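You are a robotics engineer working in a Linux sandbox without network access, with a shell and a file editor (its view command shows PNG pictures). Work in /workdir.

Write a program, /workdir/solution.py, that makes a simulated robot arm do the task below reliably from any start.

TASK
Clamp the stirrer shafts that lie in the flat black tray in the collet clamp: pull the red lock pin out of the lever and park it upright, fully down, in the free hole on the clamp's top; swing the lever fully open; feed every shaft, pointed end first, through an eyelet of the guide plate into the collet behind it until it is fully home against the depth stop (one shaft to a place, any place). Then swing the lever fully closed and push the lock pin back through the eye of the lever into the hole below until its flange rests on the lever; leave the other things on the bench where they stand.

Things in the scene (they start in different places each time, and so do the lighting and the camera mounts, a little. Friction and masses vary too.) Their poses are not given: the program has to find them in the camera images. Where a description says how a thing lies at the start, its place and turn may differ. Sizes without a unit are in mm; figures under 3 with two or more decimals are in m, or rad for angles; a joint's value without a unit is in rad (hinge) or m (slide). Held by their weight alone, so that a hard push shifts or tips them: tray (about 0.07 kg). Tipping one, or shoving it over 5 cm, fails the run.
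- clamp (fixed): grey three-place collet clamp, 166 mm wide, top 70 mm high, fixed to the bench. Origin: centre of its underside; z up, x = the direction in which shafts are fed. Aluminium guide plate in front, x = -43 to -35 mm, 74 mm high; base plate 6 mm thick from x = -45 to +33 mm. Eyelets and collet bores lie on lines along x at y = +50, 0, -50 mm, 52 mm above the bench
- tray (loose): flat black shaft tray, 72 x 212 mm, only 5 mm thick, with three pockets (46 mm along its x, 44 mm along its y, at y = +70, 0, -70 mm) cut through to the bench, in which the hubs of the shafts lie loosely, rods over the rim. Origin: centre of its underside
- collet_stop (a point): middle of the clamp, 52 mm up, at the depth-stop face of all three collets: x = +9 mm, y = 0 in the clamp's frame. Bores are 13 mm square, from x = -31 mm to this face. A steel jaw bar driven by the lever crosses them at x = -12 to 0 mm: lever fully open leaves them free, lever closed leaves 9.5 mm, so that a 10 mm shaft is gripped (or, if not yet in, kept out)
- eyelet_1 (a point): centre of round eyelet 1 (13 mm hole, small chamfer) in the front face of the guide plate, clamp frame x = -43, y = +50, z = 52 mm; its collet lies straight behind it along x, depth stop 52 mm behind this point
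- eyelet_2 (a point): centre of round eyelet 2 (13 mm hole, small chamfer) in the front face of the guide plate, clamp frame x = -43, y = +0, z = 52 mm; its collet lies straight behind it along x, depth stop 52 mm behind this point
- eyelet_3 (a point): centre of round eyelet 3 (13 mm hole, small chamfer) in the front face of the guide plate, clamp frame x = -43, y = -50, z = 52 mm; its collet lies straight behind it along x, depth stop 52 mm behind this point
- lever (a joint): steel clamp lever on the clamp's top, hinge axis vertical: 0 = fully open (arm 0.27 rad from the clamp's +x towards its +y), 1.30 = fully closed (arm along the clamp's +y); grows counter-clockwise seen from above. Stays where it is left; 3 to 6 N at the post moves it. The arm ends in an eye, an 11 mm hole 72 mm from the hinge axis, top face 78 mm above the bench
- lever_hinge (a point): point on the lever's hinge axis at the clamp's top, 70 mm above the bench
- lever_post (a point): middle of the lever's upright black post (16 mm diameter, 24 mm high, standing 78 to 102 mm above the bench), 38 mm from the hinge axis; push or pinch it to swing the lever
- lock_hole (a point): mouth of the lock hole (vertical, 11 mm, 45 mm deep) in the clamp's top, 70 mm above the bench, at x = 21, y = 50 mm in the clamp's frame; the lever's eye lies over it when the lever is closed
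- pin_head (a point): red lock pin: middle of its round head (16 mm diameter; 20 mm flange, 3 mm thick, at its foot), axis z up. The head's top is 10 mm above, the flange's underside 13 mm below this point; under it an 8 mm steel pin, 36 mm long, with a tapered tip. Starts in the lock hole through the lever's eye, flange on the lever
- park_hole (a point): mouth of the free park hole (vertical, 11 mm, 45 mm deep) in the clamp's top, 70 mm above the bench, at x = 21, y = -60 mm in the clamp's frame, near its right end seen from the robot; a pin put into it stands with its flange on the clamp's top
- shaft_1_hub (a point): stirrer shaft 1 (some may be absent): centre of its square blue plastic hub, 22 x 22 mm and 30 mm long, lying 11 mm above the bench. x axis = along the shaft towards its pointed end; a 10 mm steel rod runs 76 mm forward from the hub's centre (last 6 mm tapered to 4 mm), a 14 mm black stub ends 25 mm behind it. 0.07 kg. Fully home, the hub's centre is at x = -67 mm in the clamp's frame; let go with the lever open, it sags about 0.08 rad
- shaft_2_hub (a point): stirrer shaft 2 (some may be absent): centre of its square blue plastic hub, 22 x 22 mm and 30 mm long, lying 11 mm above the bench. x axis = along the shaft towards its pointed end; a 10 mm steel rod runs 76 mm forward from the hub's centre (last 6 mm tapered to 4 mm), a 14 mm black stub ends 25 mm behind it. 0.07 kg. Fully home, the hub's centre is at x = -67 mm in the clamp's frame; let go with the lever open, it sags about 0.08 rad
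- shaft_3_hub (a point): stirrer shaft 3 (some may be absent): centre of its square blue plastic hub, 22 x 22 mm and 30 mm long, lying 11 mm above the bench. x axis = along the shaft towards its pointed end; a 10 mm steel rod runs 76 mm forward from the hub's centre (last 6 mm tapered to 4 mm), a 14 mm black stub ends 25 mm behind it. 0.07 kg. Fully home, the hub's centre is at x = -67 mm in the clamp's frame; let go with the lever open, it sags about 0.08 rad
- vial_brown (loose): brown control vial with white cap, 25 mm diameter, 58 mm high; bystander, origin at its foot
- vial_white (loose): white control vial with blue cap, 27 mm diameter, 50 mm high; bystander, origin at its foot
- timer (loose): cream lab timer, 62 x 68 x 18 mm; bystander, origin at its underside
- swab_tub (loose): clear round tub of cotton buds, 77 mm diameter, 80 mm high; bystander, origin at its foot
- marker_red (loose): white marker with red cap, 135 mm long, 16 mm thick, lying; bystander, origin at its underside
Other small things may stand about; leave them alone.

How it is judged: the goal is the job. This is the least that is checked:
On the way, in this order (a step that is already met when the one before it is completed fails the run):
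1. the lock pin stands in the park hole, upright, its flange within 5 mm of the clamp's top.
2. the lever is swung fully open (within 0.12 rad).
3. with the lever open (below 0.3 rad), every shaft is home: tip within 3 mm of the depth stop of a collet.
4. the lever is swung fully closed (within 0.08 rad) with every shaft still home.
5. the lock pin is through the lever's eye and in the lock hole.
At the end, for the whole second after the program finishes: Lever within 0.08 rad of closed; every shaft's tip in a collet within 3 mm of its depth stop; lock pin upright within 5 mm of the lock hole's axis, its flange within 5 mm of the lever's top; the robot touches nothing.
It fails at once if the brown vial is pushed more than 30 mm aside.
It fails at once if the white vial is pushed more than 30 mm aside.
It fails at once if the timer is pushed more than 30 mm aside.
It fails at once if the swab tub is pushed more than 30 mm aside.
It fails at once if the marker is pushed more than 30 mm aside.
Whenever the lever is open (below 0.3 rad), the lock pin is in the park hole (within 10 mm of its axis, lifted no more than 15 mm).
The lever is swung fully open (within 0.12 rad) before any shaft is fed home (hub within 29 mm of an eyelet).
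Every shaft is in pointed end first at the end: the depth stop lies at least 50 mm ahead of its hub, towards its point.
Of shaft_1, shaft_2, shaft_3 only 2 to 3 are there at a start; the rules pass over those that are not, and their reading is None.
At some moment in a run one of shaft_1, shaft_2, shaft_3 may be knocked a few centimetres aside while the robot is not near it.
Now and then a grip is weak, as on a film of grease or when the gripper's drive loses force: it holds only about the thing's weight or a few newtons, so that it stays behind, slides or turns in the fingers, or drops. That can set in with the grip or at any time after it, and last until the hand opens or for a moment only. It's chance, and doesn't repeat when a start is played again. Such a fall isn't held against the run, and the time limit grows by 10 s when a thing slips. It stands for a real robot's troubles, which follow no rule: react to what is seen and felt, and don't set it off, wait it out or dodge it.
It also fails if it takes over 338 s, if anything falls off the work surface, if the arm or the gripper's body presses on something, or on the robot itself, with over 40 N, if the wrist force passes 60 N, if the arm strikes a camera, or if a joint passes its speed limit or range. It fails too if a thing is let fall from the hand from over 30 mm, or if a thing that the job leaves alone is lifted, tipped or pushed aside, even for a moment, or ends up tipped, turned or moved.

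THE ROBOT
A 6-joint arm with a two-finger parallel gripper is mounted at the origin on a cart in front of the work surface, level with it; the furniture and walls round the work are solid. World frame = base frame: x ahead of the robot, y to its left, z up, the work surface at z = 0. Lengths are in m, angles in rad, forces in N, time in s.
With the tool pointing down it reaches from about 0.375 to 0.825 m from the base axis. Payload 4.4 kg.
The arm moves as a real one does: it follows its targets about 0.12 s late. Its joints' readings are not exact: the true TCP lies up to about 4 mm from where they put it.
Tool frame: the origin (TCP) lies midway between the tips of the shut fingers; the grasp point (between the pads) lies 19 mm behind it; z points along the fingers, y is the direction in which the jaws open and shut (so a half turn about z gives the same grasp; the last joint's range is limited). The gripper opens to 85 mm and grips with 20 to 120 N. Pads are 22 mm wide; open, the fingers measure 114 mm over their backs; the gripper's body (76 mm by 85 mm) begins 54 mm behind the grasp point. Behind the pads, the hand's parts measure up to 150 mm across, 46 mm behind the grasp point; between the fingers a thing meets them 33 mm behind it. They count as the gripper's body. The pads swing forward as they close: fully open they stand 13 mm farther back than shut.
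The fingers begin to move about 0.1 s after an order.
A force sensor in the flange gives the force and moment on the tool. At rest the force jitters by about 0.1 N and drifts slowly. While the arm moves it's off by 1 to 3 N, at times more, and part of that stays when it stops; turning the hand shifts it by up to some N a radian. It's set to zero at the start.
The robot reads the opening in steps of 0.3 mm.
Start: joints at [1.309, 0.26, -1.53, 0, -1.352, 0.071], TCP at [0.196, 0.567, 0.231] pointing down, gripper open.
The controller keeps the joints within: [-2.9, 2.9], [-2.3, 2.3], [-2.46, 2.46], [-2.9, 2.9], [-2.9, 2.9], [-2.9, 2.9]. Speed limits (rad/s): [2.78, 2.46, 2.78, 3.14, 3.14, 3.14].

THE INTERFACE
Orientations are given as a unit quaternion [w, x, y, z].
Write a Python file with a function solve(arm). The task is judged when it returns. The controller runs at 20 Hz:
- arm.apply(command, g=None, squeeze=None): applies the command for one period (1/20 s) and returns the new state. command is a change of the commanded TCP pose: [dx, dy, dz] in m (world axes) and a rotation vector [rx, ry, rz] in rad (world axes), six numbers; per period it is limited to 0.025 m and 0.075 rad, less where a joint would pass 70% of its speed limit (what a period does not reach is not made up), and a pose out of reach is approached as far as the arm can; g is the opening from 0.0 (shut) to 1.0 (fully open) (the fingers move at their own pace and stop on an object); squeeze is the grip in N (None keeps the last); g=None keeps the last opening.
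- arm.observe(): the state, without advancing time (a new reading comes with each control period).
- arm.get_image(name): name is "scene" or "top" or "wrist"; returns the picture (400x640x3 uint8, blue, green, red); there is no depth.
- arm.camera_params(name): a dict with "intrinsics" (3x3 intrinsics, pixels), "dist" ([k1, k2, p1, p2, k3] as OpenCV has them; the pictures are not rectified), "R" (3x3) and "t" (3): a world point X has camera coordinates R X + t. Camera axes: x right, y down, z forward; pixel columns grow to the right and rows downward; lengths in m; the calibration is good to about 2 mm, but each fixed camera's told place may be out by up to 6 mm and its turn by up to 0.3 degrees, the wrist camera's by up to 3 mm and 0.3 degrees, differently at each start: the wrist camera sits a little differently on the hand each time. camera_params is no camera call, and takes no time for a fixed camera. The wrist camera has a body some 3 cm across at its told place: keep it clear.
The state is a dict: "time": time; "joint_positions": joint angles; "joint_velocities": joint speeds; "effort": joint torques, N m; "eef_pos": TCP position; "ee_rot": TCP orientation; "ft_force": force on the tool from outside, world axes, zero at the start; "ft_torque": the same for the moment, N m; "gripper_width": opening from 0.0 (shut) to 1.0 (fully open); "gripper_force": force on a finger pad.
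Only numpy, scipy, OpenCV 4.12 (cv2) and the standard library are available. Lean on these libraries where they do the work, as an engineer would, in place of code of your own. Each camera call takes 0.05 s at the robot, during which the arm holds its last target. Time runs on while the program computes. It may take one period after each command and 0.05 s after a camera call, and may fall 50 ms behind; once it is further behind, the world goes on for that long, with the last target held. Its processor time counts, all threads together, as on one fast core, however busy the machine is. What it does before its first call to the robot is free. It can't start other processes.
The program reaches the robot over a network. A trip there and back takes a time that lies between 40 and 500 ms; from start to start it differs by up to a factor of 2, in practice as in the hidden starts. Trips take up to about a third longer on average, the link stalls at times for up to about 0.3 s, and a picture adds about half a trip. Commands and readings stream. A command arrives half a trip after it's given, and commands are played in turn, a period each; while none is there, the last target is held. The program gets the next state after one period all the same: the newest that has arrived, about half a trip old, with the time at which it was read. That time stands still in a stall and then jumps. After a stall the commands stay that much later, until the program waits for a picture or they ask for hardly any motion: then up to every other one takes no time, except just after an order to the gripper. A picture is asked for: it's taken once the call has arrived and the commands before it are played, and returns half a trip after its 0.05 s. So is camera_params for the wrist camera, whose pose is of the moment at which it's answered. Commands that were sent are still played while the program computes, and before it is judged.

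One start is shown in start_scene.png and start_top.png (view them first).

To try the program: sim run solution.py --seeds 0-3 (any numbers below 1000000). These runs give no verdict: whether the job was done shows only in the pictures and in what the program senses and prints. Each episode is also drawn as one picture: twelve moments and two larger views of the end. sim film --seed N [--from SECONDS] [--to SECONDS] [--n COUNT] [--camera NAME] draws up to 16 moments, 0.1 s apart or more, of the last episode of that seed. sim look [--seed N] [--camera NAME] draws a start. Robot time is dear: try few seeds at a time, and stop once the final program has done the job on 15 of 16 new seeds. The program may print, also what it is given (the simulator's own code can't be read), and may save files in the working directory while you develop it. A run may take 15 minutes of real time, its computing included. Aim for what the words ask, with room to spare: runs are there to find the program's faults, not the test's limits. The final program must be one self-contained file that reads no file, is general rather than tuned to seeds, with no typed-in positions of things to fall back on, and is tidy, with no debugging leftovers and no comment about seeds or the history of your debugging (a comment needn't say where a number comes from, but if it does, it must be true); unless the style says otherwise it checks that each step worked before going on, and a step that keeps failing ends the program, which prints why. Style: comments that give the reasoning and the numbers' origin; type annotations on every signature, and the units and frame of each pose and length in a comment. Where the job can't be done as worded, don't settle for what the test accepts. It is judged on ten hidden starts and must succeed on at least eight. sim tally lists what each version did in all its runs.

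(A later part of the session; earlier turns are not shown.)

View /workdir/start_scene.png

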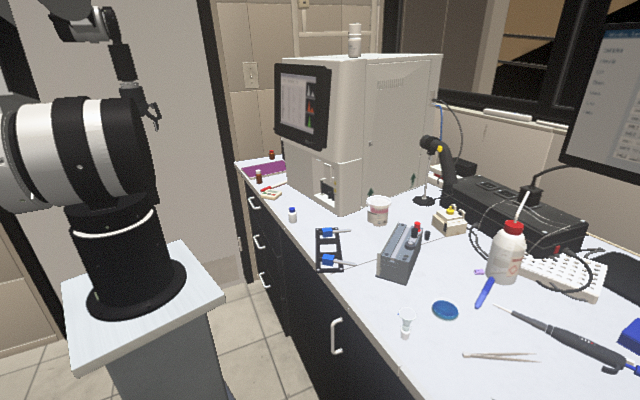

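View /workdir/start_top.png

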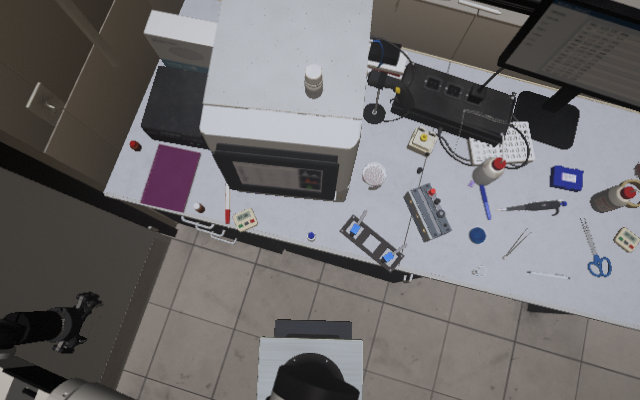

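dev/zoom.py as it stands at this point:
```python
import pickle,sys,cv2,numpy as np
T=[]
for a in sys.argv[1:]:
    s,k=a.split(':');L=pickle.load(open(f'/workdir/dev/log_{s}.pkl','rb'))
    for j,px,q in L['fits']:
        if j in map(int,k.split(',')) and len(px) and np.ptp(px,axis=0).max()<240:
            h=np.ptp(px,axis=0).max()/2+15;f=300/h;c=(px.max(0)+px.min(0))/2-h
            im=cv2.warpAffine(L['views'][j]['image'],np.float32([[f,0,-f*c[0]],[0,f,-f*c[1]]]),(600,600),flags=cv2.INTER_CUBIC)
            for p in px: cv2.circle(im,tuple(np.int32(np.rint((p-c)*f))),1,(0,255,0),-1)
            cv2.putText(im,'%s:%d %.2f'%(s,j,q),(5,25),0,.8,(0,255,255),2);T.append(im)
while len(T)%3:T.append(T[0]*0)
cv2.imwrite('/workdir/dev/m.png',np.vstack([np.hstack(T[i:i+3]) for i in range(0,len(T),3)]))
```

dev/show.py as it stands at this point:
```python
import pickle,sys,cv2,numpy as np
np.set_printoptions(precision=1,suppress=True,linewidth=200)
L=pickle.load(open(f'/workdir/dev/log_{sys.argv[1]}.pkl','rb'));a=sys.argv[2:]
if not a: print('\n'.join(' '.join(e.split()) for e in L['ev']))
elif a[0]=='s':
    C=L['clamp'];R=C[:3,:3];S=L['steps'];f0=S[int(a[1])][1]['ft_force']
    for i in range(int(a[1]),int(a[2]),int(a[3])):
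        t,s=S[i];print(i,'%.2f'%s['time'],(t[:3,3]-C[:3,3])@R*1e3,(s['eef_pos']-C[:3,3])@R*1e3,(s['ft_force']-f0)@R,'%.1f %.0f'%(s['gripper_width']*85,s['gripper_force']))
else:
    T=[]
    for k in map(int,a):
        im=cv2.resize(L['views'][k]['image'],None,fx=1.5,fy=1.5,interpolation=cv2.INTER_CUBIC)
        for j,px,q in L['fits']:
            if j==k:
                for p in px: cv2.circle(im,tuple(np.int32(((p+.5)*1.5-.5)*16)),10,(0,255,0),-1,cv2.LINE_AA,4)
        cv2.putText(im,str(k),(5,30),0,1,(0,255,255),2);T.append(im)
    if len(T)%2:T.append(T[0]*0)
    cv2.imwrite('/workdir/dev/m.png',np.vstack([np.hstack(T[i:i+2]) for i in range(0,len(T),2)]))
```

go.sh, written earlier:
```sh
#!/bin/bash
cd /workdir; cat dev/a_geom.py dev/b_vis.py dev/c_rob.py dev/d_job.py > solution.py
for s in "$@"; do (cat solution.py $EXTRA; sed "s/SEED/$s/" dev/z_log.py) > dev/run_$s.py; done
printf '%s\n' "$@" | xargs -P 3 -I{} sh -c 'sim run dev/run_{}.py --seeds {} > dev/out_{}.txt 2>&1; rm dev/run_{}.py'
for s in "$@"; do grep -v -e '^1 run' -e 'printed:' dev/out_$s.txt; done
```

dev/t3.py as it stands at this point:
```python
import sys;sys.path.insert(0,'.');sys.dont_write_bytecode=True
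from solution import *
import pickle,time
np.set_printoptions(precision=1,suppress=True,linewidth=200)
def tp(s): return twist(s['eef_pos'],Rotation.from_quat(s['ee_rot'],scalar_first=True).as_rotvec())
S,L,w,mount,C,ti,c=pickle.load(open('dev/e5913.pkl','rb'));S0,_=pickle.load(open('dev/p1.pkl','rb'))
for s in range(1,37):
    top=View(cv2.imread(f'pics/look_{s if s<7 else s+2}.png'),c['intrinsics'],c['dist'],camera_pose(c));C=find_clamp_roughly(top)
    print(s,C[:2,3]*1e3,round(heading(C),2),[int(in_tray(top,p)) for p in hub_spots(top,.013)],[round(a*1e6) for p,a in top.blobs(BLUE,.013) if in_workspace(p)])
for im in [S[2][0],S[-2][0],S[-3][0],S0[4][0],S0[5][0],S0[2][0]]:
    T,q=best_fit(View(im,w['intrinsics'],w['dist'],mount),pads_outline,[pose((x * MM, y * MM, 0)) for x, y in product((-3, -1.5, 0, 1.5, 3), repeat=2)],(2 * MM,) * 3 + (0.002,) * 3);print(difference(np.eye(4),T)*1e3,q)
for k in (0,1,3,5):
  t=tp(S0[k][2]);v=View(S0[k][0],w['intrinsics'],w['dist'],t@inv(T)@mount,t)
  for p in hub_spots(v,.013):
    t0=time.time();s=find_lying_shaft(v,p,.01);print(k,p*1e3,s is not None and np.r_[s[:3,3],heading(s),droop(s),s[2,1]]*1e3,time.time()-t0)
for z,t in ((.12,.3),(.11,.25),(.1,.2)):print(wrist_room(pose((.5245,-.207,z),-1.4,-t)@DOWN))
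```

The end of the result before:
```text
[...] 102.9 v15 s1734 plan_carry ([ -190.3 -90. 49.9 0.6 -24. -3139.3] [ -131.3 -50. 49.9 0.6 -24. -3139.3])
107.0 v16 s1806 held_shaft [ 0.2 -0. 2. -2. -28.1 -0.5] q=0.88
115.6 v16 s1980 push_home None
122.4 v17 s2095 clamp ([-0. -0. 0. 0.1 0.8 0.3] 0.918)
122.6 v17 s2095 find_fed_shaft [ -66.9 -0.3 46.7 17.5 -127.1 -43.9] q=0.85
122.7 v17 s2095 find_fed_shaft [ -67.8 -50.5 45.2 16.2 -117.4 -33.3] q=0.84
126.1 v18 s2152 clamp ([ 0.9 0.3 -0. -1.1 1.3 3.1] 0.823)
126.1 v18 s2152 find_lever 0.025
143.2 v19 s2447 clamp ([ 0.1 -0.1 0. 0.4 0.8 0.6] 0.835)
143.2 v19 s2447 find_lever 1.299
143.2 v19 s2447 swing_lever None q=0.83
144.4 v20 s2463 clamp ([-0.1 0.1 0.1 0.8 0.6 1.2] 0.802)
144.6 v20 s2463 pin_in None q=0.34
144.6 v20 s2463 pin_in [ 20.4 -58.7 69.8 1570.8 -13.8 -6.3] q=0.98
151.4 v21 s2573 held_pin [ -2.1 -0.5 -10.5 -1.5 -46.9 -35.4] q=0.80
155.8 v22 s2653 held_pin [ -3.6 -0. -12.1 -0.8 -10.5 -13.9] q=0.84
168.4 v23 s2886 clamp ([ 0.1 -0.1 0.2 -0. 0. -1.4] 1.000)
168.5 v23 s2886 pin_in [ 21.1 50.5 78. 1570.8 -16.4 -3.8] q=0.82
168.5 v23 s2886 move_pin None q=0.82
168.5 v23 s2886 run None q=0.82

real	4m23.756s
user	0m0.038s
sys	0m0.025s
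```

```bash
cd /workdir; python3 dev/zoom.py 2:2,3,21,22,10,15,16,17; for r in "260 320 5" "430 560 5" "730 870 5" "1260 1430 6" "2260 2390 5" "2520 2580 5" "2690 2830 5"; do python3 dev/show.py 2 s $r; echo; done
```

View /workdir/dev/m.png

View /workdir/pics/film_9_2.png

```text
260 16.38 [21.3 49.9 83.6] [20.4 50.5 84. ] [0. 0. 0.] 20.8 0
265 16.98 [21.3 49.9 83.6] [20.4 50.5 84. ] [ 0.2  0.3 -0.2] 24.9 0
270 17.87 [21.3 49.9 83.7] [20.4 50.6 84. ] [0.8 0.4 4.2] 13.5 34
275 18.15 [21.2 49.9 85.4] [20.4 50.6 84. ] [ 1.  -0.1  4. ] 13.5 34
280 18.39 [21.2 49.9 85.4] [20.4 50.5 84. ] [0.4 0.4 3.9] 13.5 34
285 18.65 [21.2 49.9 85.4] [20.6 50.4 84.1] [-0.5  0.6  2.9] 13.5 34
290 18.86 [21.2 49.9 85.4] [20.6 50.4 84.1] [-0.5  0.6  3. ] 13.5 34
295 19.13 [21.2 50.  89.2] [20.3 50.  84.1] [1.5 1.3 2.5] 13.5 34
300 19.38 [ 21.1  50.1 101.8] [20.2 49.9 85.1] [ 1.9  1.  -1.6] 13.5 34
305 19.63 [ 21.1  50.1 109.8] [18.9 48.4 89.6] [ 3.5  4.7 -2.3] 13.5 34
310 19.82 [ 21.1  50.1 110.1] [ 19.4  49.2 101.2] [ 0.3  0.2 -0.7] 13.5 34
315 20.66 [ 21.1  50.1 110.4] [ 20.5  50.7 111.5] [ 0.5 -0.1 -1.4] 13.5 34

430 26.93 [ 20.5 -59.1 118.8] [ 20.7 -59.6 119.4] [0. 0. 0.] 13.5 34
435 27.18 [ 20.5 -59.1 117.2] [ 20.7 -59.6 119.4] [-0.1  0.1  0. ] 13.5 34
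440 27.42 [ 20.5 -59.2 115.1] [ 20.7 -59.6 119.4] [-0.1 -0.2 -0.3] 13.5 34
445 27.69 [ 20.5 -59.2 113. ] [ 20.7 -59.6 117.1] [-0.5  0.4  0.1] 13.5 34
450 27.94 [ 20.5 -59.2 110.8] [ 20.4 -59.4 114.7] [-0.8  0.3 -0.2] 13.5 34
455 28.14 [ 20.5 -59.2 108.7] [ 20.4 -59.3 113.3] [-0.3  0.3  0.1] 13.5 34
460 28.43 [ 20.6 -59.2 106.6] [ 19.9 -58.7 110.8] [-0.3  0.6  0. ] 13.5 34
465 28.62 [ 20.6 -59.2 104.5] [ 19.9 -58.7 109.2] [-0.2  0.8 -0.1] 13.5 34
470 28.92 [ 20.6 -59.2 102.1] [ 20.  -58.6 106.8] [0.1 0.8 0.3] 13.5 34
475 29.18 [ 20.6 -59.3  98.6] [ 20.  -58.7 104.5] [0.7 0.8 0.6] 13.5 34
480 29.43 [ 20.6 -59.3  95.1] [ 20.  -58.7 102. ] [0.5 1.  0.3] 13.5 34
485 29.67 [ 20.6 -59.3  91.6] [ 19.9 -58.8  98.3] [0.8 0.7 0.3] 13.5 34
490 29.93 [ 20.7 -59.3  88.1] [ 20.  -58.8  94.6] [ 1.   0.3 -0.3] 13.5 34
495 30.18 [ 20.7 -59.3  84.6] [ 20.  -58.8  91.1] [-0.   0.8  0.1] 13.5 34
500 30.44 [ 20.7 -59.3  83.3] [ 20.1 -58.9  87.5] [0.5 0.9 0.1] 13.5 34
505 30.63 [ 20.7 -59.3  82.6] [ 20.3 -59.1  84.9] [0.1 0.3 0.1] 13.5 34
510 30.93 [ 20.7 -59.4  81.8] [ 20.3 -59.1  83.6] [-0.1  0.8  0.1] 13.5 34
515 31.18 [ 20.7 -59.4  81.1] [ 20.4 -59.   83.5] [-0.   0.3 -0.2] 13.5 34
520 31.43 [ 20.7 -59.4  80.4] [ 20.3 -59.1  82.1] [-0.2  0.9  0.3] 13.5 34
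525 31.67 [ 20.7 -59.4  79.7] [ 20.3 -59.1  81.2] [0.  1.1 0.1] 13.5 34
530 31.94 [ 20.7 -59.4  79. ] [ 20.3 -59.1  80.7] [-0.5  0.7  0. ] 13.5 34
535 32.24 [ 20.7 -59.4  78.8] [ 20.3 -59.1  79.7] [-0.2  0.7 -0. ] 13.5 34
540 32.79 [ 20.7 -59.3  79.4] [ 20.3 -59.2  79.3] [-0.6  0.2  0.1] 31.9 0
545 33.05 [ 20.7 -59.3  80.6] [ 20.3 -59.2  79.3] [-0.5  0.   0.4] 31.9 0
550 33.31 [ 20.7 -59.3  80.6] [ 20.3 -59.2  79.3] [-0.4  0.2  0.2] 31.9 0
555 33.55 [ 20.7 -59.3  80.6] [ 20.3 -59.2  79.3] [-0.7  0.4  0.3] 31.9 0

730 43.80 [35.5 13.1 84.9] [26.2 17.7 84.4] [0. 0. 0.] 19.0 2
735 44.08 [40.4 10.6 84.9] [31.  16.7 84.4] [1.1 0.2 0.5] 19.0 2
740 44.28 [45.1  7.3 85. ] [33.4 15.7 84.6] [ 0.4  2.7 -2.3] 19.0 2
745 44.58 [49.1  3.5 85. ] [39.2 13.  84.8] [ 1.2  1.8 -1.3] 19.0 2
750 44.83 [52.2 -0.5 85. ] [44.2  9.8 84.8] [ 2.1  2.7 -2. ] 19.0 2
755 45.07 [54.4 -4.2 85. ] [48.1  6.4 84.9] [ 2.7  4.1 -2.9] 19.0 3
760 45.29 [55.8 -7.1 85. ] [51.2  2.9 85. ] [ 1.2  2.2 -2.1] 19.0 2
765 45.49 [56.6 -9.1 85. ] [53.6  0.1 85. ] [-1.1 -2.3 -0.5] 19.0 2
770 45.81 [ 56.9 -10.1  85. ] [56.7 -3.2 85.1] [-1.7 -2.3  0.9] 19.0 1
775 46.08 [ 57.  -10.3  85. ] [57.4 -7.  84.4] [5.1 2.8 0.9] 19.0 2
780 46.32 [ 57.  -10.3  85. ] [57.4 -8.5 84.7] [ 4.7  2.2 -0.9] 19.0 2
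785 46.58 [ 57.  -10.3  85. ] [57.5 -8.9 84.8] [ 4.1  1.6 -1.3] 19.0 2
790 46.76 [ 57.2 -11.   85. ] [57.5 -9.  84.8] [ 3.7  1.6 -1.2] 19.0 2
795 47.08 [ 57.4 -11.7  85. ] [57.6 -9.2 84.8] [ 2.9  1.  -1.1] 19.0 2
800 47.33 [ 57.6 -12.4  85. ] [ 57.6 -10.8  85.2] [ 3.7  1.1 -2.3] 19.0 2
805 47.58 [ 57.8 -13.1  85. ] [ 57.6 -11.7  85.5] [ 3.7  0.9 -1.9] 19.0 2
810 47.82 [ 58.  -13.8  85. ] [ 57.6 -12.5  85.7] [ 4.   0.7 -1.8] 19.0 2
815 48.07 [ 58.1 -14.5  85. ] [ 57.6 -13.   85.7] [ 3.3  6.8 -3.6] 19.0 5
820 48.28 [ 58.2 -15.2  85. ] [ 57.5 -13.2  85.8] [ 3.6 12.5 -6. ] 19.0 8
825 48.63 [ 57.9 -13.2  85. ] [ 57.3 -13.5  85.9] [  3.8  22.7 -10.2] 19.0 13
830 49.19 [ 57.9 -13.2  85.1] [ 56.9 -14.3  86. ] [ 1.8 -3.2  0.9] 30.1 0
835 49.46 [ 57.9 -13.2  86.8] [ 56.9 -14.3  86. ] [ 1.8 -3.1  1. ] 30.1 0
840 49.71 [ 57.9 -13.2  86.8] [ 56.9 -14.3  86. ] [ 1.9 -3.3  0.8] 30.1 0
845 49.96 [ 57.9 -13.2  86.8] [ 58.3 -13.   87.6] [ 2.3 -3.2  1. ] 30.1 0
850 50.15 [ 57.9 -13.2  86.8] [ 57.9 -13.3  87.7] [ 2.  -3.4  0.9] 30.1 0
855 50.45 [ 57.9 -13.2  88.6] [ 57.9 -13.3  87.7] [ 2.2 -3.2  0.9] 30.1 0
860 50.68 [ 57.8 -13.1  96.9] [ 57.9 -13.3  87.7] [ 2.  -3.3  0.9] 30.1 0
865 50.96 [ 57.8 -13.1 109.9] [ 56.9 -14.3  89.1] [ 2.2 -3.5  0.7] 30.1 0

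1260 75.17 [-124.2   -0.1   48.8] [-125.     0.4   49.5] [0. 0. 0.] 21.1 35
1266 75.53 [-124.2   -0.1   48.8] [-124.5    0.1   49.4] [ 0.2 -0.1 -0.1] 21.1 35
1272 75.83 [-122.1   -0.1   48.9] [-124.4    0.1   49.4] [-0.1  0.1 -0.2] 21.1 35
1278 76.12 [-119.5   -0.1   48.9] [-123.3    0.1   49.6] [-0.5  0.3  0.3] 21.1 35
1284 76.33 [-116.9   -0.1   48.9] [-121.4    0.1   49.5] [-0.3 -0.  -0.2] 21.1 35
1290 76.68 [-114.4   -0.1   48.9] [-118.9   -0.1   49.4] [-0.6 -0.  -0.3] 21.1 35
1296 77.00 [-111.8   -0.1   48.9] [-116.1    0.2   49.5] [ 0.   0.  -0.4] 21.1 35
1302 77.33 [-109.3   -0.1   48.9] [-113.4    0.1   49.4] [-0.1  0.4 -0.1] 21.1 35
1308 77.61 [-106.7   -0.1   48.9] [-111.1   -0.1   49.5] [-0.1  0.5 -0.2] 21.1 35
1314 77.92 [-104.2   -0.1   48.9] [-108.4    0.1   49.5] [-0.3  0.2 -0.1] 21.1 35
1320 78.16 [-101.6   -0.1   48.9] [-106.3    0.1   49.5] [-0.   0.  -0.2] 21.1 35
1326 78.49 [-97.6  -0.1  48.9] [-103.5    0.    49.5] [ 0.   0.8 -0.4] 21.1 35
1332 78.83 [-93.4  -0.1  49. ] [-100.3   -0.1   49.6] [-0.4  0.5 -0.1] 21.1 35
1338 79.10 [-89.2  -0.1  49. ] [-96.2  -0.   49.5] [ 0.   0.3 -0.1] 21.1 35
1344 79.41 [-84.9  -0.1  49. ] [-91.9   0.   49.6] [-0.   0.2 -0.3] 21.1 35
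1350 79.72 [-80.7  -0.1  49. ] [-87.4   0.   49.6] [-0.4  0.2 -0.6] 21.1 35
1356 80.01 [-76.4  -0.1  49. ] [-83.4   0.   49.6] [-0.2  0.2 -1. ] 21.1 35
1362 80.33 [-72.2  -0.1  49. ] [-79.   -0.1  49.5] [-0.2 -0.  -1.4] 21.1 35
1368 80.62 [-71.3  -0.1  49. ] [-74.8  -0.1  49.5] [-1.3 -0.6 -3. ] 21.1 35
1374 80.92 [-70.5  -0.1  49. ] [-71.9  -0.1  49.4] [-1.4 -0.8 -3.9] 21.1 35
1380 81.19 [-69.6  -0.1  48.9] [-71.2  -0.2  49.5] [-1.6 -1.5 -6.7] 21.1 34
1386 81.51 [-68.8  -0.2  48.7] [-70.3  -0.1  49.4] [-1.8 -1.5 -7.1] 21.1 34
1392 81.81 [-67.9  -0.2  48.5] [-69.3  -0.   49.4] [-1.7 -1.5 -6.8] 21.1 35
1398 82.12 [-69.   -0.2  48.4] [-68.9  -0.1  49.2] [-11.   -0.6  -2. ] 21.1 35
1404 82.43 [-69.   -0.2  48.4] [-68.8  -0.2  49. ] [-16.7  -0.4   0.4] 21.1 35
1410 83.05 [-69.   -0.2  50.2] [-68.6  -0.1  49.1] [0.  0.3 0.2] 31.1 0
1416 83.33 [-69.   -0.2  50.2] [-68.5  -0.   49.4] [-0.1  0.1 -0.3] 31.1 0
1422 83.65 [-69.   -0.2  50.2] [-68.5  -0.   51.3] [-0.7 -0.3  0.2] 31.1 0
1428 83.91 [-69.   -0.2  50.3] [-68.7  -0.3  51.1] [-0.3 -0.2  0.3] 31.1 0

2260 131.90 [48.6  3.9 84.8] [52.8 -5.  82.6] [0. 0. 0.] 19.0 2
2265 132.18 [44.5  7.8 84.8] [50.  -0.4 82.6] [ 1.9  0.5 -0.6] 19.0 2
2270 132.45 [39.8 11.  84.8] [46.4  3.8 82.5] [ 3.9  1.7 -1.3] 19.0 2
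2275 132.68 [35.  13.3 84.8] [42.9  7.6 82.5] [0.1 0.1 1.3] 19.0 2
2280 132.93 [30.6 14.8 84.7] [39.2 11.6 82.4] [0.  0.2 0.3] 19.0 2
2285 133.19 [27.  15.6 84.7] [34.5 14.  81.9] [5.7 7.2 2.5] 19.0 3
2290 133.45 [24.5 15.9 84.7] [30.3 15.3 81.9] [ 5.8  7.4 -1.8] 19.0 2
2295 133.68 [23.  16.  84.7] [27.2 15.9 82. ] [ 5.2  8.4 -0.5] 19.0 2
2300 133.93 [22.4 16.1 84.7] [25.  16.1 82. ] [ 4.4  8.7 -0.6] 19.0 2
2305 134.19 [22.4 16.1 84.7] [23.9 16.2 82. ] [ 4.5  8.6 -0.3] 19.0 2
2310 134.43 [22.4 16.1 84.7] [23.6 16.2 82. ] [ 4.6  8.8 -0. ] 19.0 2
2315 134.69 [21.9 16.1 84.7] [23.6 16.2 82. ] [4.3 8.8 0.1] 19.0 2
2320 134.92 [21.2 16.1 84.7] [23.6 16.2 82. ] [ 4.4  8.5 -0. ] 19.0 2
2325 135.18 [20.5 16.1 84.7] [22.5 15.9 82.2] [ 4.7  8.1 -2. ] 19.0 2
2330 135.43 [19.8 16.1 84.7] [21.7 15.8 82.4] [ 5.   8.1 -1.1] 19.0 3
2335 135.67 [19.1 16.1 84.7] [20.8 15.8 82.7] [ 4.6  7.2 -4.3] 19.0 3
2340 135.93 [18.4 16.  84.7] [19.7 15.8 84. ] [ 5.2  6.3 -4.5] 19.0 3
2345 136.19 [17.7 16.  84.7] [18.9 15.8 84.2] [ 5.3  4.7 -2.4] 19.0 3
2350 136.45 [16.9 15.9 84.7] [18.5 15.7 84.2] [ 9.2  3.1 -3.3] 19.0 5
2355 136.70 [18.4 16.1 84.7] [18.4 15.5 84.2] [13.3  3.3 -5.4] 19.0 7
2360 136.96 [18.4 16.1 84.7] [18.3 15.4 84.3] [17.9  3.1 -7.4] 19.0 9
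2365 137.61 [18.4 16.1 86. ] [17.7 15.8 84.3] [-0.2  5.4  1.3] 30.1 0
2370 137.85 [18.4 16.1 86.5] [17.6 15.7 84.9] [-0.9  5.9  0.9] 30.1 0
2375 138.12 [18.4 16.1 86.5] [18.  16.2 86.3] [-0.4  5.4  0.8] 30.1 0
2380 138.31 [18.4 16.1 86.5] [17.9 16.1 86.3] [-0.7  5.5  0.9] 30.1 0
2385 138.62 [18.4 16.1 86.7] [17.9 16.1 86.3] [-0.8  5.4  1.1] 30.1 0

2520 147.62 [ 20.3 -58.7  75.6] [ 19.8 -58.3  76.2] [0. 0. 0.] 31.9 0
2525 147.82 [ 20.3 -58.7  75.6] [ 19.8 -58.3  76.2] [-0.1 -0.2 -0.2] 31.9 0
2530 148.62 [ 20.3 -58.7  76.2] [ 19.9 -58.3  76.2] [-0.2 -0.5  8.6] 13.8 34
2535 148.93 [ 20.3 -58.7  77.4] [ 19.9 -58.3  76.2] [-0.2 -0.4  8.8] 13.8 34
2540 149.12 [ 20.3 -58.7  77.4] [ 19.9 -58.3  76.2] [-0.2 -0.1  8.8] 13.8 34
2545 149.43 [ 20.3 -58.7  77.4] [ 19.9 -58.3  76.2] [-0.2 -0.3  8.6] 13.8 34
2550 149.68 [ 20.3 -58.7  77.4] [ 19.9 -58.3  76.2] [-0.  -0.4  8.6] 13.8 34
2555 149.88 [ 20.3 -58.6  83.4] [ 19.9 -58.3  76.2] [-0.2 -0.5  8.8] 13.8 34
2560 150.15 [ 20.2 -58.5  96.4] [ 19.9 -58.3  76.2] [-0.2 -0.2  8.7] 13.8 34
2565 150.41 [ 20.2 -58.5 102.3] [ 19.9 -58.3  76.2] [-0.  -0.2  8.9] 13.8 34
2570 150.66 [ 20.2 -58.5 102.4] [ 18.6 -60.2  82.1] [20.5  8.5 -4.4] 13.5 35
2575 151.46 [ 20.2 -58.4 103. ] [ 18.4 -60.2  95.3] [12.1  4.4 -2. ] 13.5 35

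2690 157.80 [ 21.1  53.6 127.2] [ 20.8  53.8 128.6] [0. 0. 0.] 13.5 34
2695 158.00 [ 21.1  53.6 125.1] [ 20.8  53.8 128.6] [ 0.1 -0.1 -0.3] 13.5 34
2700 158.28 [ 21.1  53.6 123. ] [ 21.4  54.5 128.5] [ 0.2  0.1 -0. ] 13.5 34
2705 158.55 [ 21.1  53.6 120.9] [ 21.1  54.2 126.9] [ 0.1 -0.2 -0.4] 13.5 34
2710 158.77 [ 21.1  53.6 118.7] [ 21.4  54.5 125.8] [ 0.3 -0.1  0.1] 13.5 34
2715 159.05 [ 21.1  53.7 116.6] [ 20.8  53.6 120.3] [ 0.2  0.5 -0.3] 13.5 34
2720 159.28 [ 21.1  53.7 114.5] [ 20.9  53.7 118.7] [ 0.4  0.3 -0.1] 13.5 34
2725 159.53 [ 21.1  53.7 112.4] [ 20.9  53.8 116.9] [ 0.8 -0.3  0.2] 13.5 34
2730 159.78 [ 21.1  53.7 109.2] [ 20.9  53.7 114.4] [ 0.4  0.  -0.7] 13.5 34
2735 160.04 [ 21.1  53.7 105.7] [ 21.   53.7 112.3] [-0.1  0.5  0.4] 13.5 34
2740 160.28 [ 21.1  53.7 102.2] [ 21.   53.6 108.8] [ 0.3  0.2 -0.3] 13.5 34
2745 160.55 [21.1 53.7 98.6] [ 21.   53.6 105. ] [ 0.  -0.3  0.3] 13.5 34
2750 160.76 [21.1 53.7 95.1] [ 20.7  53.8 102.1] [ 0.1 -0.5  0.1] 13.5 34
2755 161.03 [21.1 53.7 92.7] [20.7 53.7 98.2] [ 0.6 -0.9  0. ] 13.5 34
2760 161.29 [21.1 53.7 92. ] [20.8 53.7 94.6] [-0.2 -1.4  0.6] 13.5 34
2765 161.47 [21.1 53.7 91.3] [20.7 53.6 92.8] [-0.3 -1.5  0.5] 13.5 34
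2770 161.76 [21.1 53.7 90.6] [20.9 53.9 92.7] [-0.9 -3.2  0.9] 13.5 34
2775 162.05 [21.1 53.6 90. ] [20.9 53.8 91.8] [-0.5 -2.3  0.4] 13.5 34
2780 162.28 [21.1 53.6 89.3] [20.7 53.5 90.3] [ 0.1 -1.1 -0.1] 13.5 34
2785 162.54 [21.1 53.6 88.6] [20.8 53.7 90.3] [-0.4 -2.1 -0.1] 13.5 34
2790 162.82 [21.1 53.6 88. ] [21.  53.9 90.1] [-1.1 -3.9  0.7] 13.5 34
2795 163.08 [21.1 53.6 88. ] [20.6 53.4 87.9] [ 0.2 -0.4 -0. ] 13.5 34
2800 163.66 [21.1 53.6 89.7] [20.6 53.6 87.9] [-0.3 -0.1  0.1] 31.9 0
2805 163.88 [21.1 53.6 89.8] [20.4 53.7 87.9] [ 0.1 -0.1  0. ] 31.9 0
2810 164.12 [21.1 53.6 89.8] [20.4 53.7 87.9] [0.1 0.1 0.3] 31.9 0
2815 164.39 [21.1 53.6 89.8] [20.4 53.7 87.9] [-0.2 -0.   0.3] 31.9 0
2820 164.66 [21.1 53.6 90.3] [19.8 53.  88.1] [0.2 0.3 0.4] 31.9 0
2825 164.89 [21.2 53.7 96.8] [20.1 53.3 89.7] [ 0.2 -0.1  0.3] 31.9 0
```

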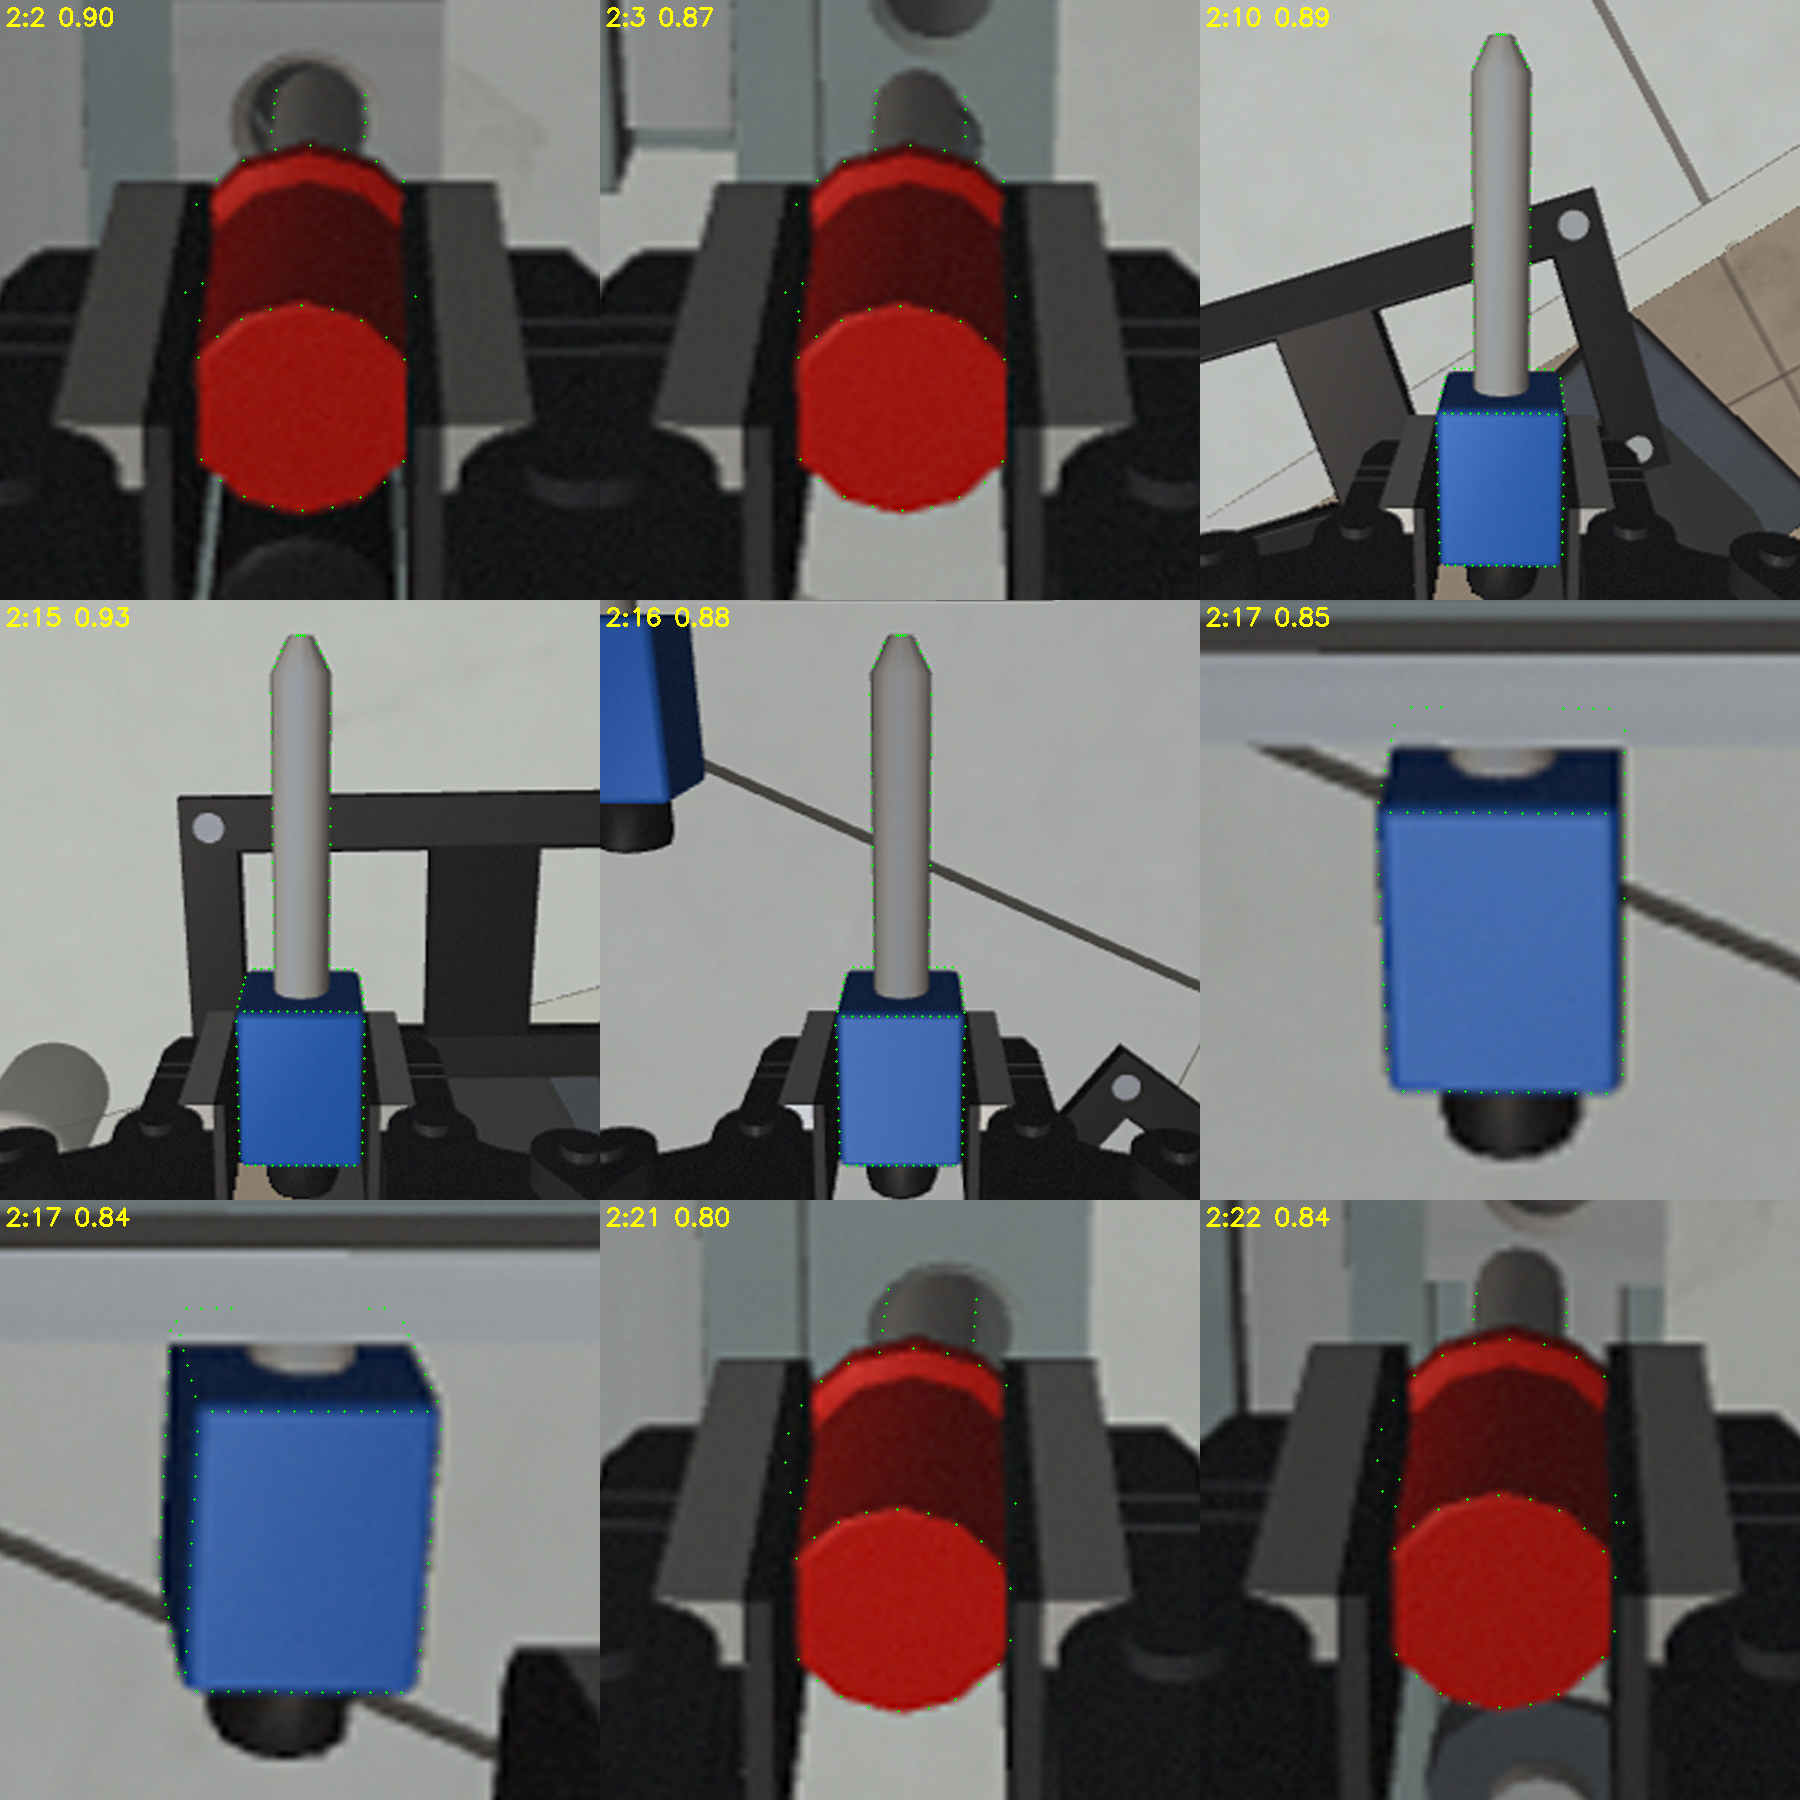

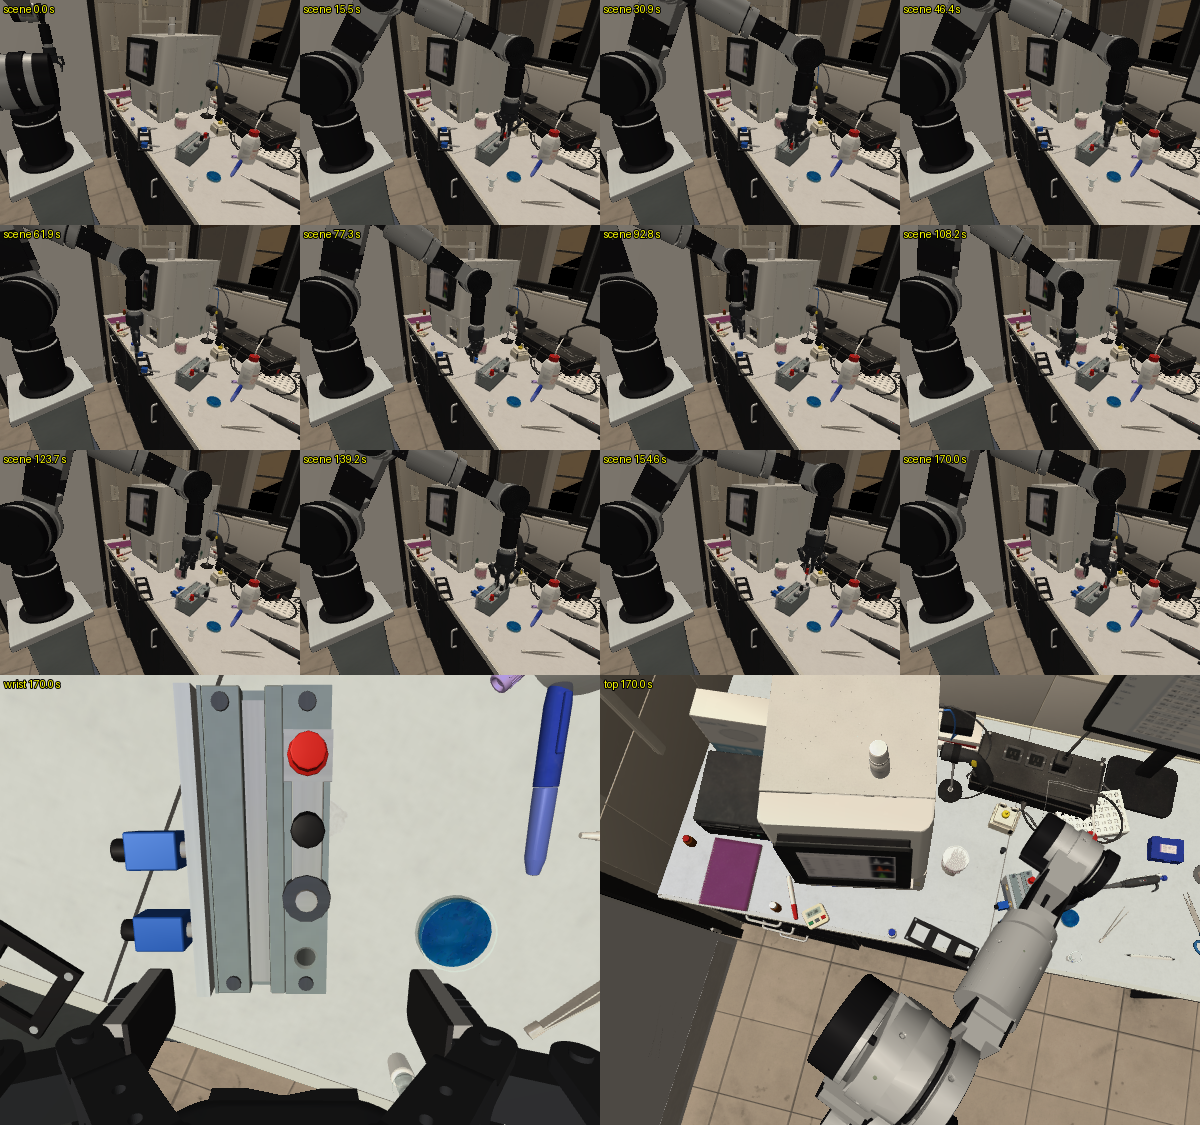

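```bash
cd /workdir; cat > dev/x_touch.py <<'E'

def _run(self):
    r=self.robot
    r.swing(np.arctan2(self.clamp[1, 3], self.clamp[0, 3]));r.travel(self.side_view());r.calibrate()
    self.inspect(self.side_view());self.inspect(self.side_view());a=self.clamp
    r.fingers(0.,20.);r.move(a@pose((-.021,-.03,.082),np.pi/2)@DOWN);z=r.hold(1.);o=[]
    for i in range(200):
        r.step(shifted(r.target,-.1*MM*Z));f=(r.state['ft_force']-z)[2]
        if f>1.5:o.append((round((inv(a)@r.tool)[2,3]*1e3,1),round(f,1)))
        if f>4:break
    print('touch',np.array(o).ravel(),'clampz',a[2,3]*1e3);r.relax(-Z);self.rise();self.inspect(self.front_view());print('diff',(inv(a)@self.clamp)[:3,3]*1e3,r.mount[:3,3]*1e3)
Job.run=_run
E
EXTRA=dev/x_touch.py dev/go.sh 3 4 5; for s in $(seq 3 22); do sim look --seed $s --camera wrist; done | cut -d' ' -f2 > dev/wl.txt; cat > dev/t5.py <<'E'
exec(open('dev/t3.py').read().split("for s in range")[0]);o=[]
for f in open('dev/wl.txt').read().split():
    T,q=best_fit(View(cv2.imread(f),w['intrinsics'],w['dist'],mount),pads_outline,[pose((x * MM, y * MM, 0)) for x, y in product((-3, -1.5, 0, 1.5, 3), repeat=2)],(2 * MM,) * 3 + (0.002,) * 3);o.append(np.r_[difference(np.eye(4),T)*1e3,q*100])
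print(np.array(o),np.mean(o,0),np.std(o,0))
E
python3 dev/t5.py; python3 dev/show.py 2 s 1840 1990 8
```

```text
seed 3: ran (29.67 s, 0.23 s of it while the program computed)
  peaks (forces smoothed over 0.04 s; joint_speed as a share of its limit): {'wrist_N': 27.1, 'joint_speed': 0.43}
    touch [70.4 25.5] clampz -2.013635088029052
    diff [-1.   0.2 -0.4] [  69.2    3.4 -138.9]
    Done: all shafts are home, the lever is closed and locked.
    lag 0.29 2 shafts
seed 3 drawn, picture: /workdir/pics/film_10_3.png
seed 4: ran (29.2 s, 0.27 s of it while the program computed)
  peaks (forces smoothed over 0.04 s; joint_speed as a share of its limit): {'wrist_N': 27.15, 'joint_speed': 0.43}
    touch [70.7 16.2] clampz -2.1158415708164697
    diff [-1.2 -0.  -0.3] [  68.8    3.5 -142.4]
    Done: all shafts are home, the lever is closed and locked.
    lag 0.27 3 shafts
seed 4 drawn, picture: /workdir/pics/film_12_4.png
seed 5: ran (30.87 s, 0.23 s of it while the program computed)
  peaks (forces smoothed over 0.04 s; joint_speed as a share of its limit): {'wrist_N': 20.68, 'joint_speed': 0.43}
    touch [70.7  4.4] clampz -2.0429508156275284
    diff [-0.9 -0.1 -0.2] [  67.4    2.9 -141.5]
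    Done: all shafts are home, the lever is closed and locked.
    lag 0.43 2 shafts
seed 5 drawn, picture: /workdir/pics/film_11_5.png
[[  0.6   0.5  -3.5   0.3  -0.3   0.1 100. ]
 [  0.9   0.3  -0.2   1.3  -2.   -2.5 100. ]
 [  2.4   1.1  -1.   -1.4  -2.3   1.6 100. ]
 [  0.2   1.2  -4.5   1.2  -2.5  -0.8  97.9]
 [  0.3  -0.5  -2.9   0.8  -1.3  -1.  100. ]
 [ -0.4  -0.7  -2.9  -1.6  -0.5   3.4 100. ]
 [  0.4   1.5  -3.1  -0.3   1.6   0.2 100. ]
 [ -1.3  -1.6  -0.8   1.1   0.7  -2.6 100. ]
 [ -1.9   1.1  -1.4  -1.4   1.4   3.2  97.9]
 [  1.3   0.1  -4.2   0.   -1.5   0.5 100. ]
 [  0.3   1.8  -3.8  -1.6  -0.2   1.2  97.9]
 [ -0.9   1.   -3.    1.1  -1.    0.1 100. ]
 [  0.9  -2.3  -4.1  -0.1  -1.9   0.6 100. ]
 [ -1.1  -0.2  -3.9  -0.3  -0.1   2.   97.9]
 [  2.1  -0.2  -4.2  -1.7  -2.    2.5 100. ]
 [ -1.3   0.8  -4.3  -1.1   0.5   3.2 100. ]
 [ -0.3  -1.2  -2.5  -1.3   0.7   1.2 100. ]
 [  0.5   0.5  -3.4   0.4  -0.8   0.1 100. ]
 [  1.2   0.4  -3.2  -0.7  -2.3   0.4 100. ]
 [ -0.7   0.7  -1.4  -0.1   1.3  -1.2  97.9]] [ 0.2  0.2 -2.9 -0.3 -0.6  0.6 99.5] [1.1 1.  1.3 1.  1.3 1.7 0.9]
1840 108.76 [-123.5  -50.    49.5] [-123.8  -49.9   49.9] [0. 0. 0.] 21.1 35
1848 109.15 [-120.5  -50.    49.5] [-123.8  -49.9   49.9] [0.3 0.2 0. ] 21.1 35
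1856 109.56 [-117.1  -50.    49.5] [-120.8  -49.6   50.6] [ 0.5 -0.2 -0.4] 21.1 35
1864 109.95 [-113.7  -50.    49.5] [-117.9  -50.    50.1] [-0.1 -0.4  0.6] 21.1 35
1872 110.29 [-110.2  -50.    49.5] [-114.8  -49.7   50.1] [ 0.1  0.4 -0.4] 21.1 35
1880 110.76 [-106.8  -50.    49.5] [-111.1  -49.9   50.1] [ 0.2 -0.  -0.3] 21.1 35
1888 111.13 [-103.4  -50.    49.5] [-107.7  -49.7   50.1] [ 0.1 -0.   0.1] 21.1 35
1896 111.55 [-99.7 -50.   49.5] [-104.3  -49.8   50.1] [ 0.3 -0.7 -0.2] 21.1 35
1904 111.91 [-94.1 -50.   49.6] [-101.   -49.5   50.1] [ 0.2  0.3 -0.3] 21.1 35
1912 112.36 [-88.4 -50.   49.6] [-95.1 -49.8  50. ] [ 0.1 -0.2 -0.2] 21.1 35
1920 112.74 [-82.8 -50.   49.6] [-89.7 -49.6  50.1] [ 0.5 -0.2  0.3] 21.1 35
1928 113.17 [-77.1 -50.   49.6] [-83.4 -49.9  50.2] [-0.  -0.6  0. ] 21.1 35
1936 113.55 [-71.5 -50.   49.6] [-78.  -49.8  50.2] [ 0.1 -0.2 -0.6] 21.1 35
1944 113.89 [-70.3 -50.   49.7] [-73.2 -49.8  50.2] [ 0.2 -0.3  0.1] 21.1 35
1952 114.34 [-69.2 -50.   49.7] [-71.1 -50.1  50. ] [-0.  -0.1 -0. ] 21.1 35
1960 114.74 [-68.1 -50.   49.6] [-69.3 -50.   50.2] [ 0.5 -0.3 -0.4] 21.1 35
1968 115.12 [-67.  -50.   49.6] [-68.2 -49.9  50.3] [-0.2 -0.5 -1. ] 21.1 35
1976 115.55 [-65.9 -50.   49.6] [-67.6 -50.2  50.1] [-7.2  0.4  0.7] 21.1 36
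1984 116.02 [-65.5 -50.   49.6] [-67.4 -50.4  49.9] [-13.9   0.9   2.5] 21.1 36
```

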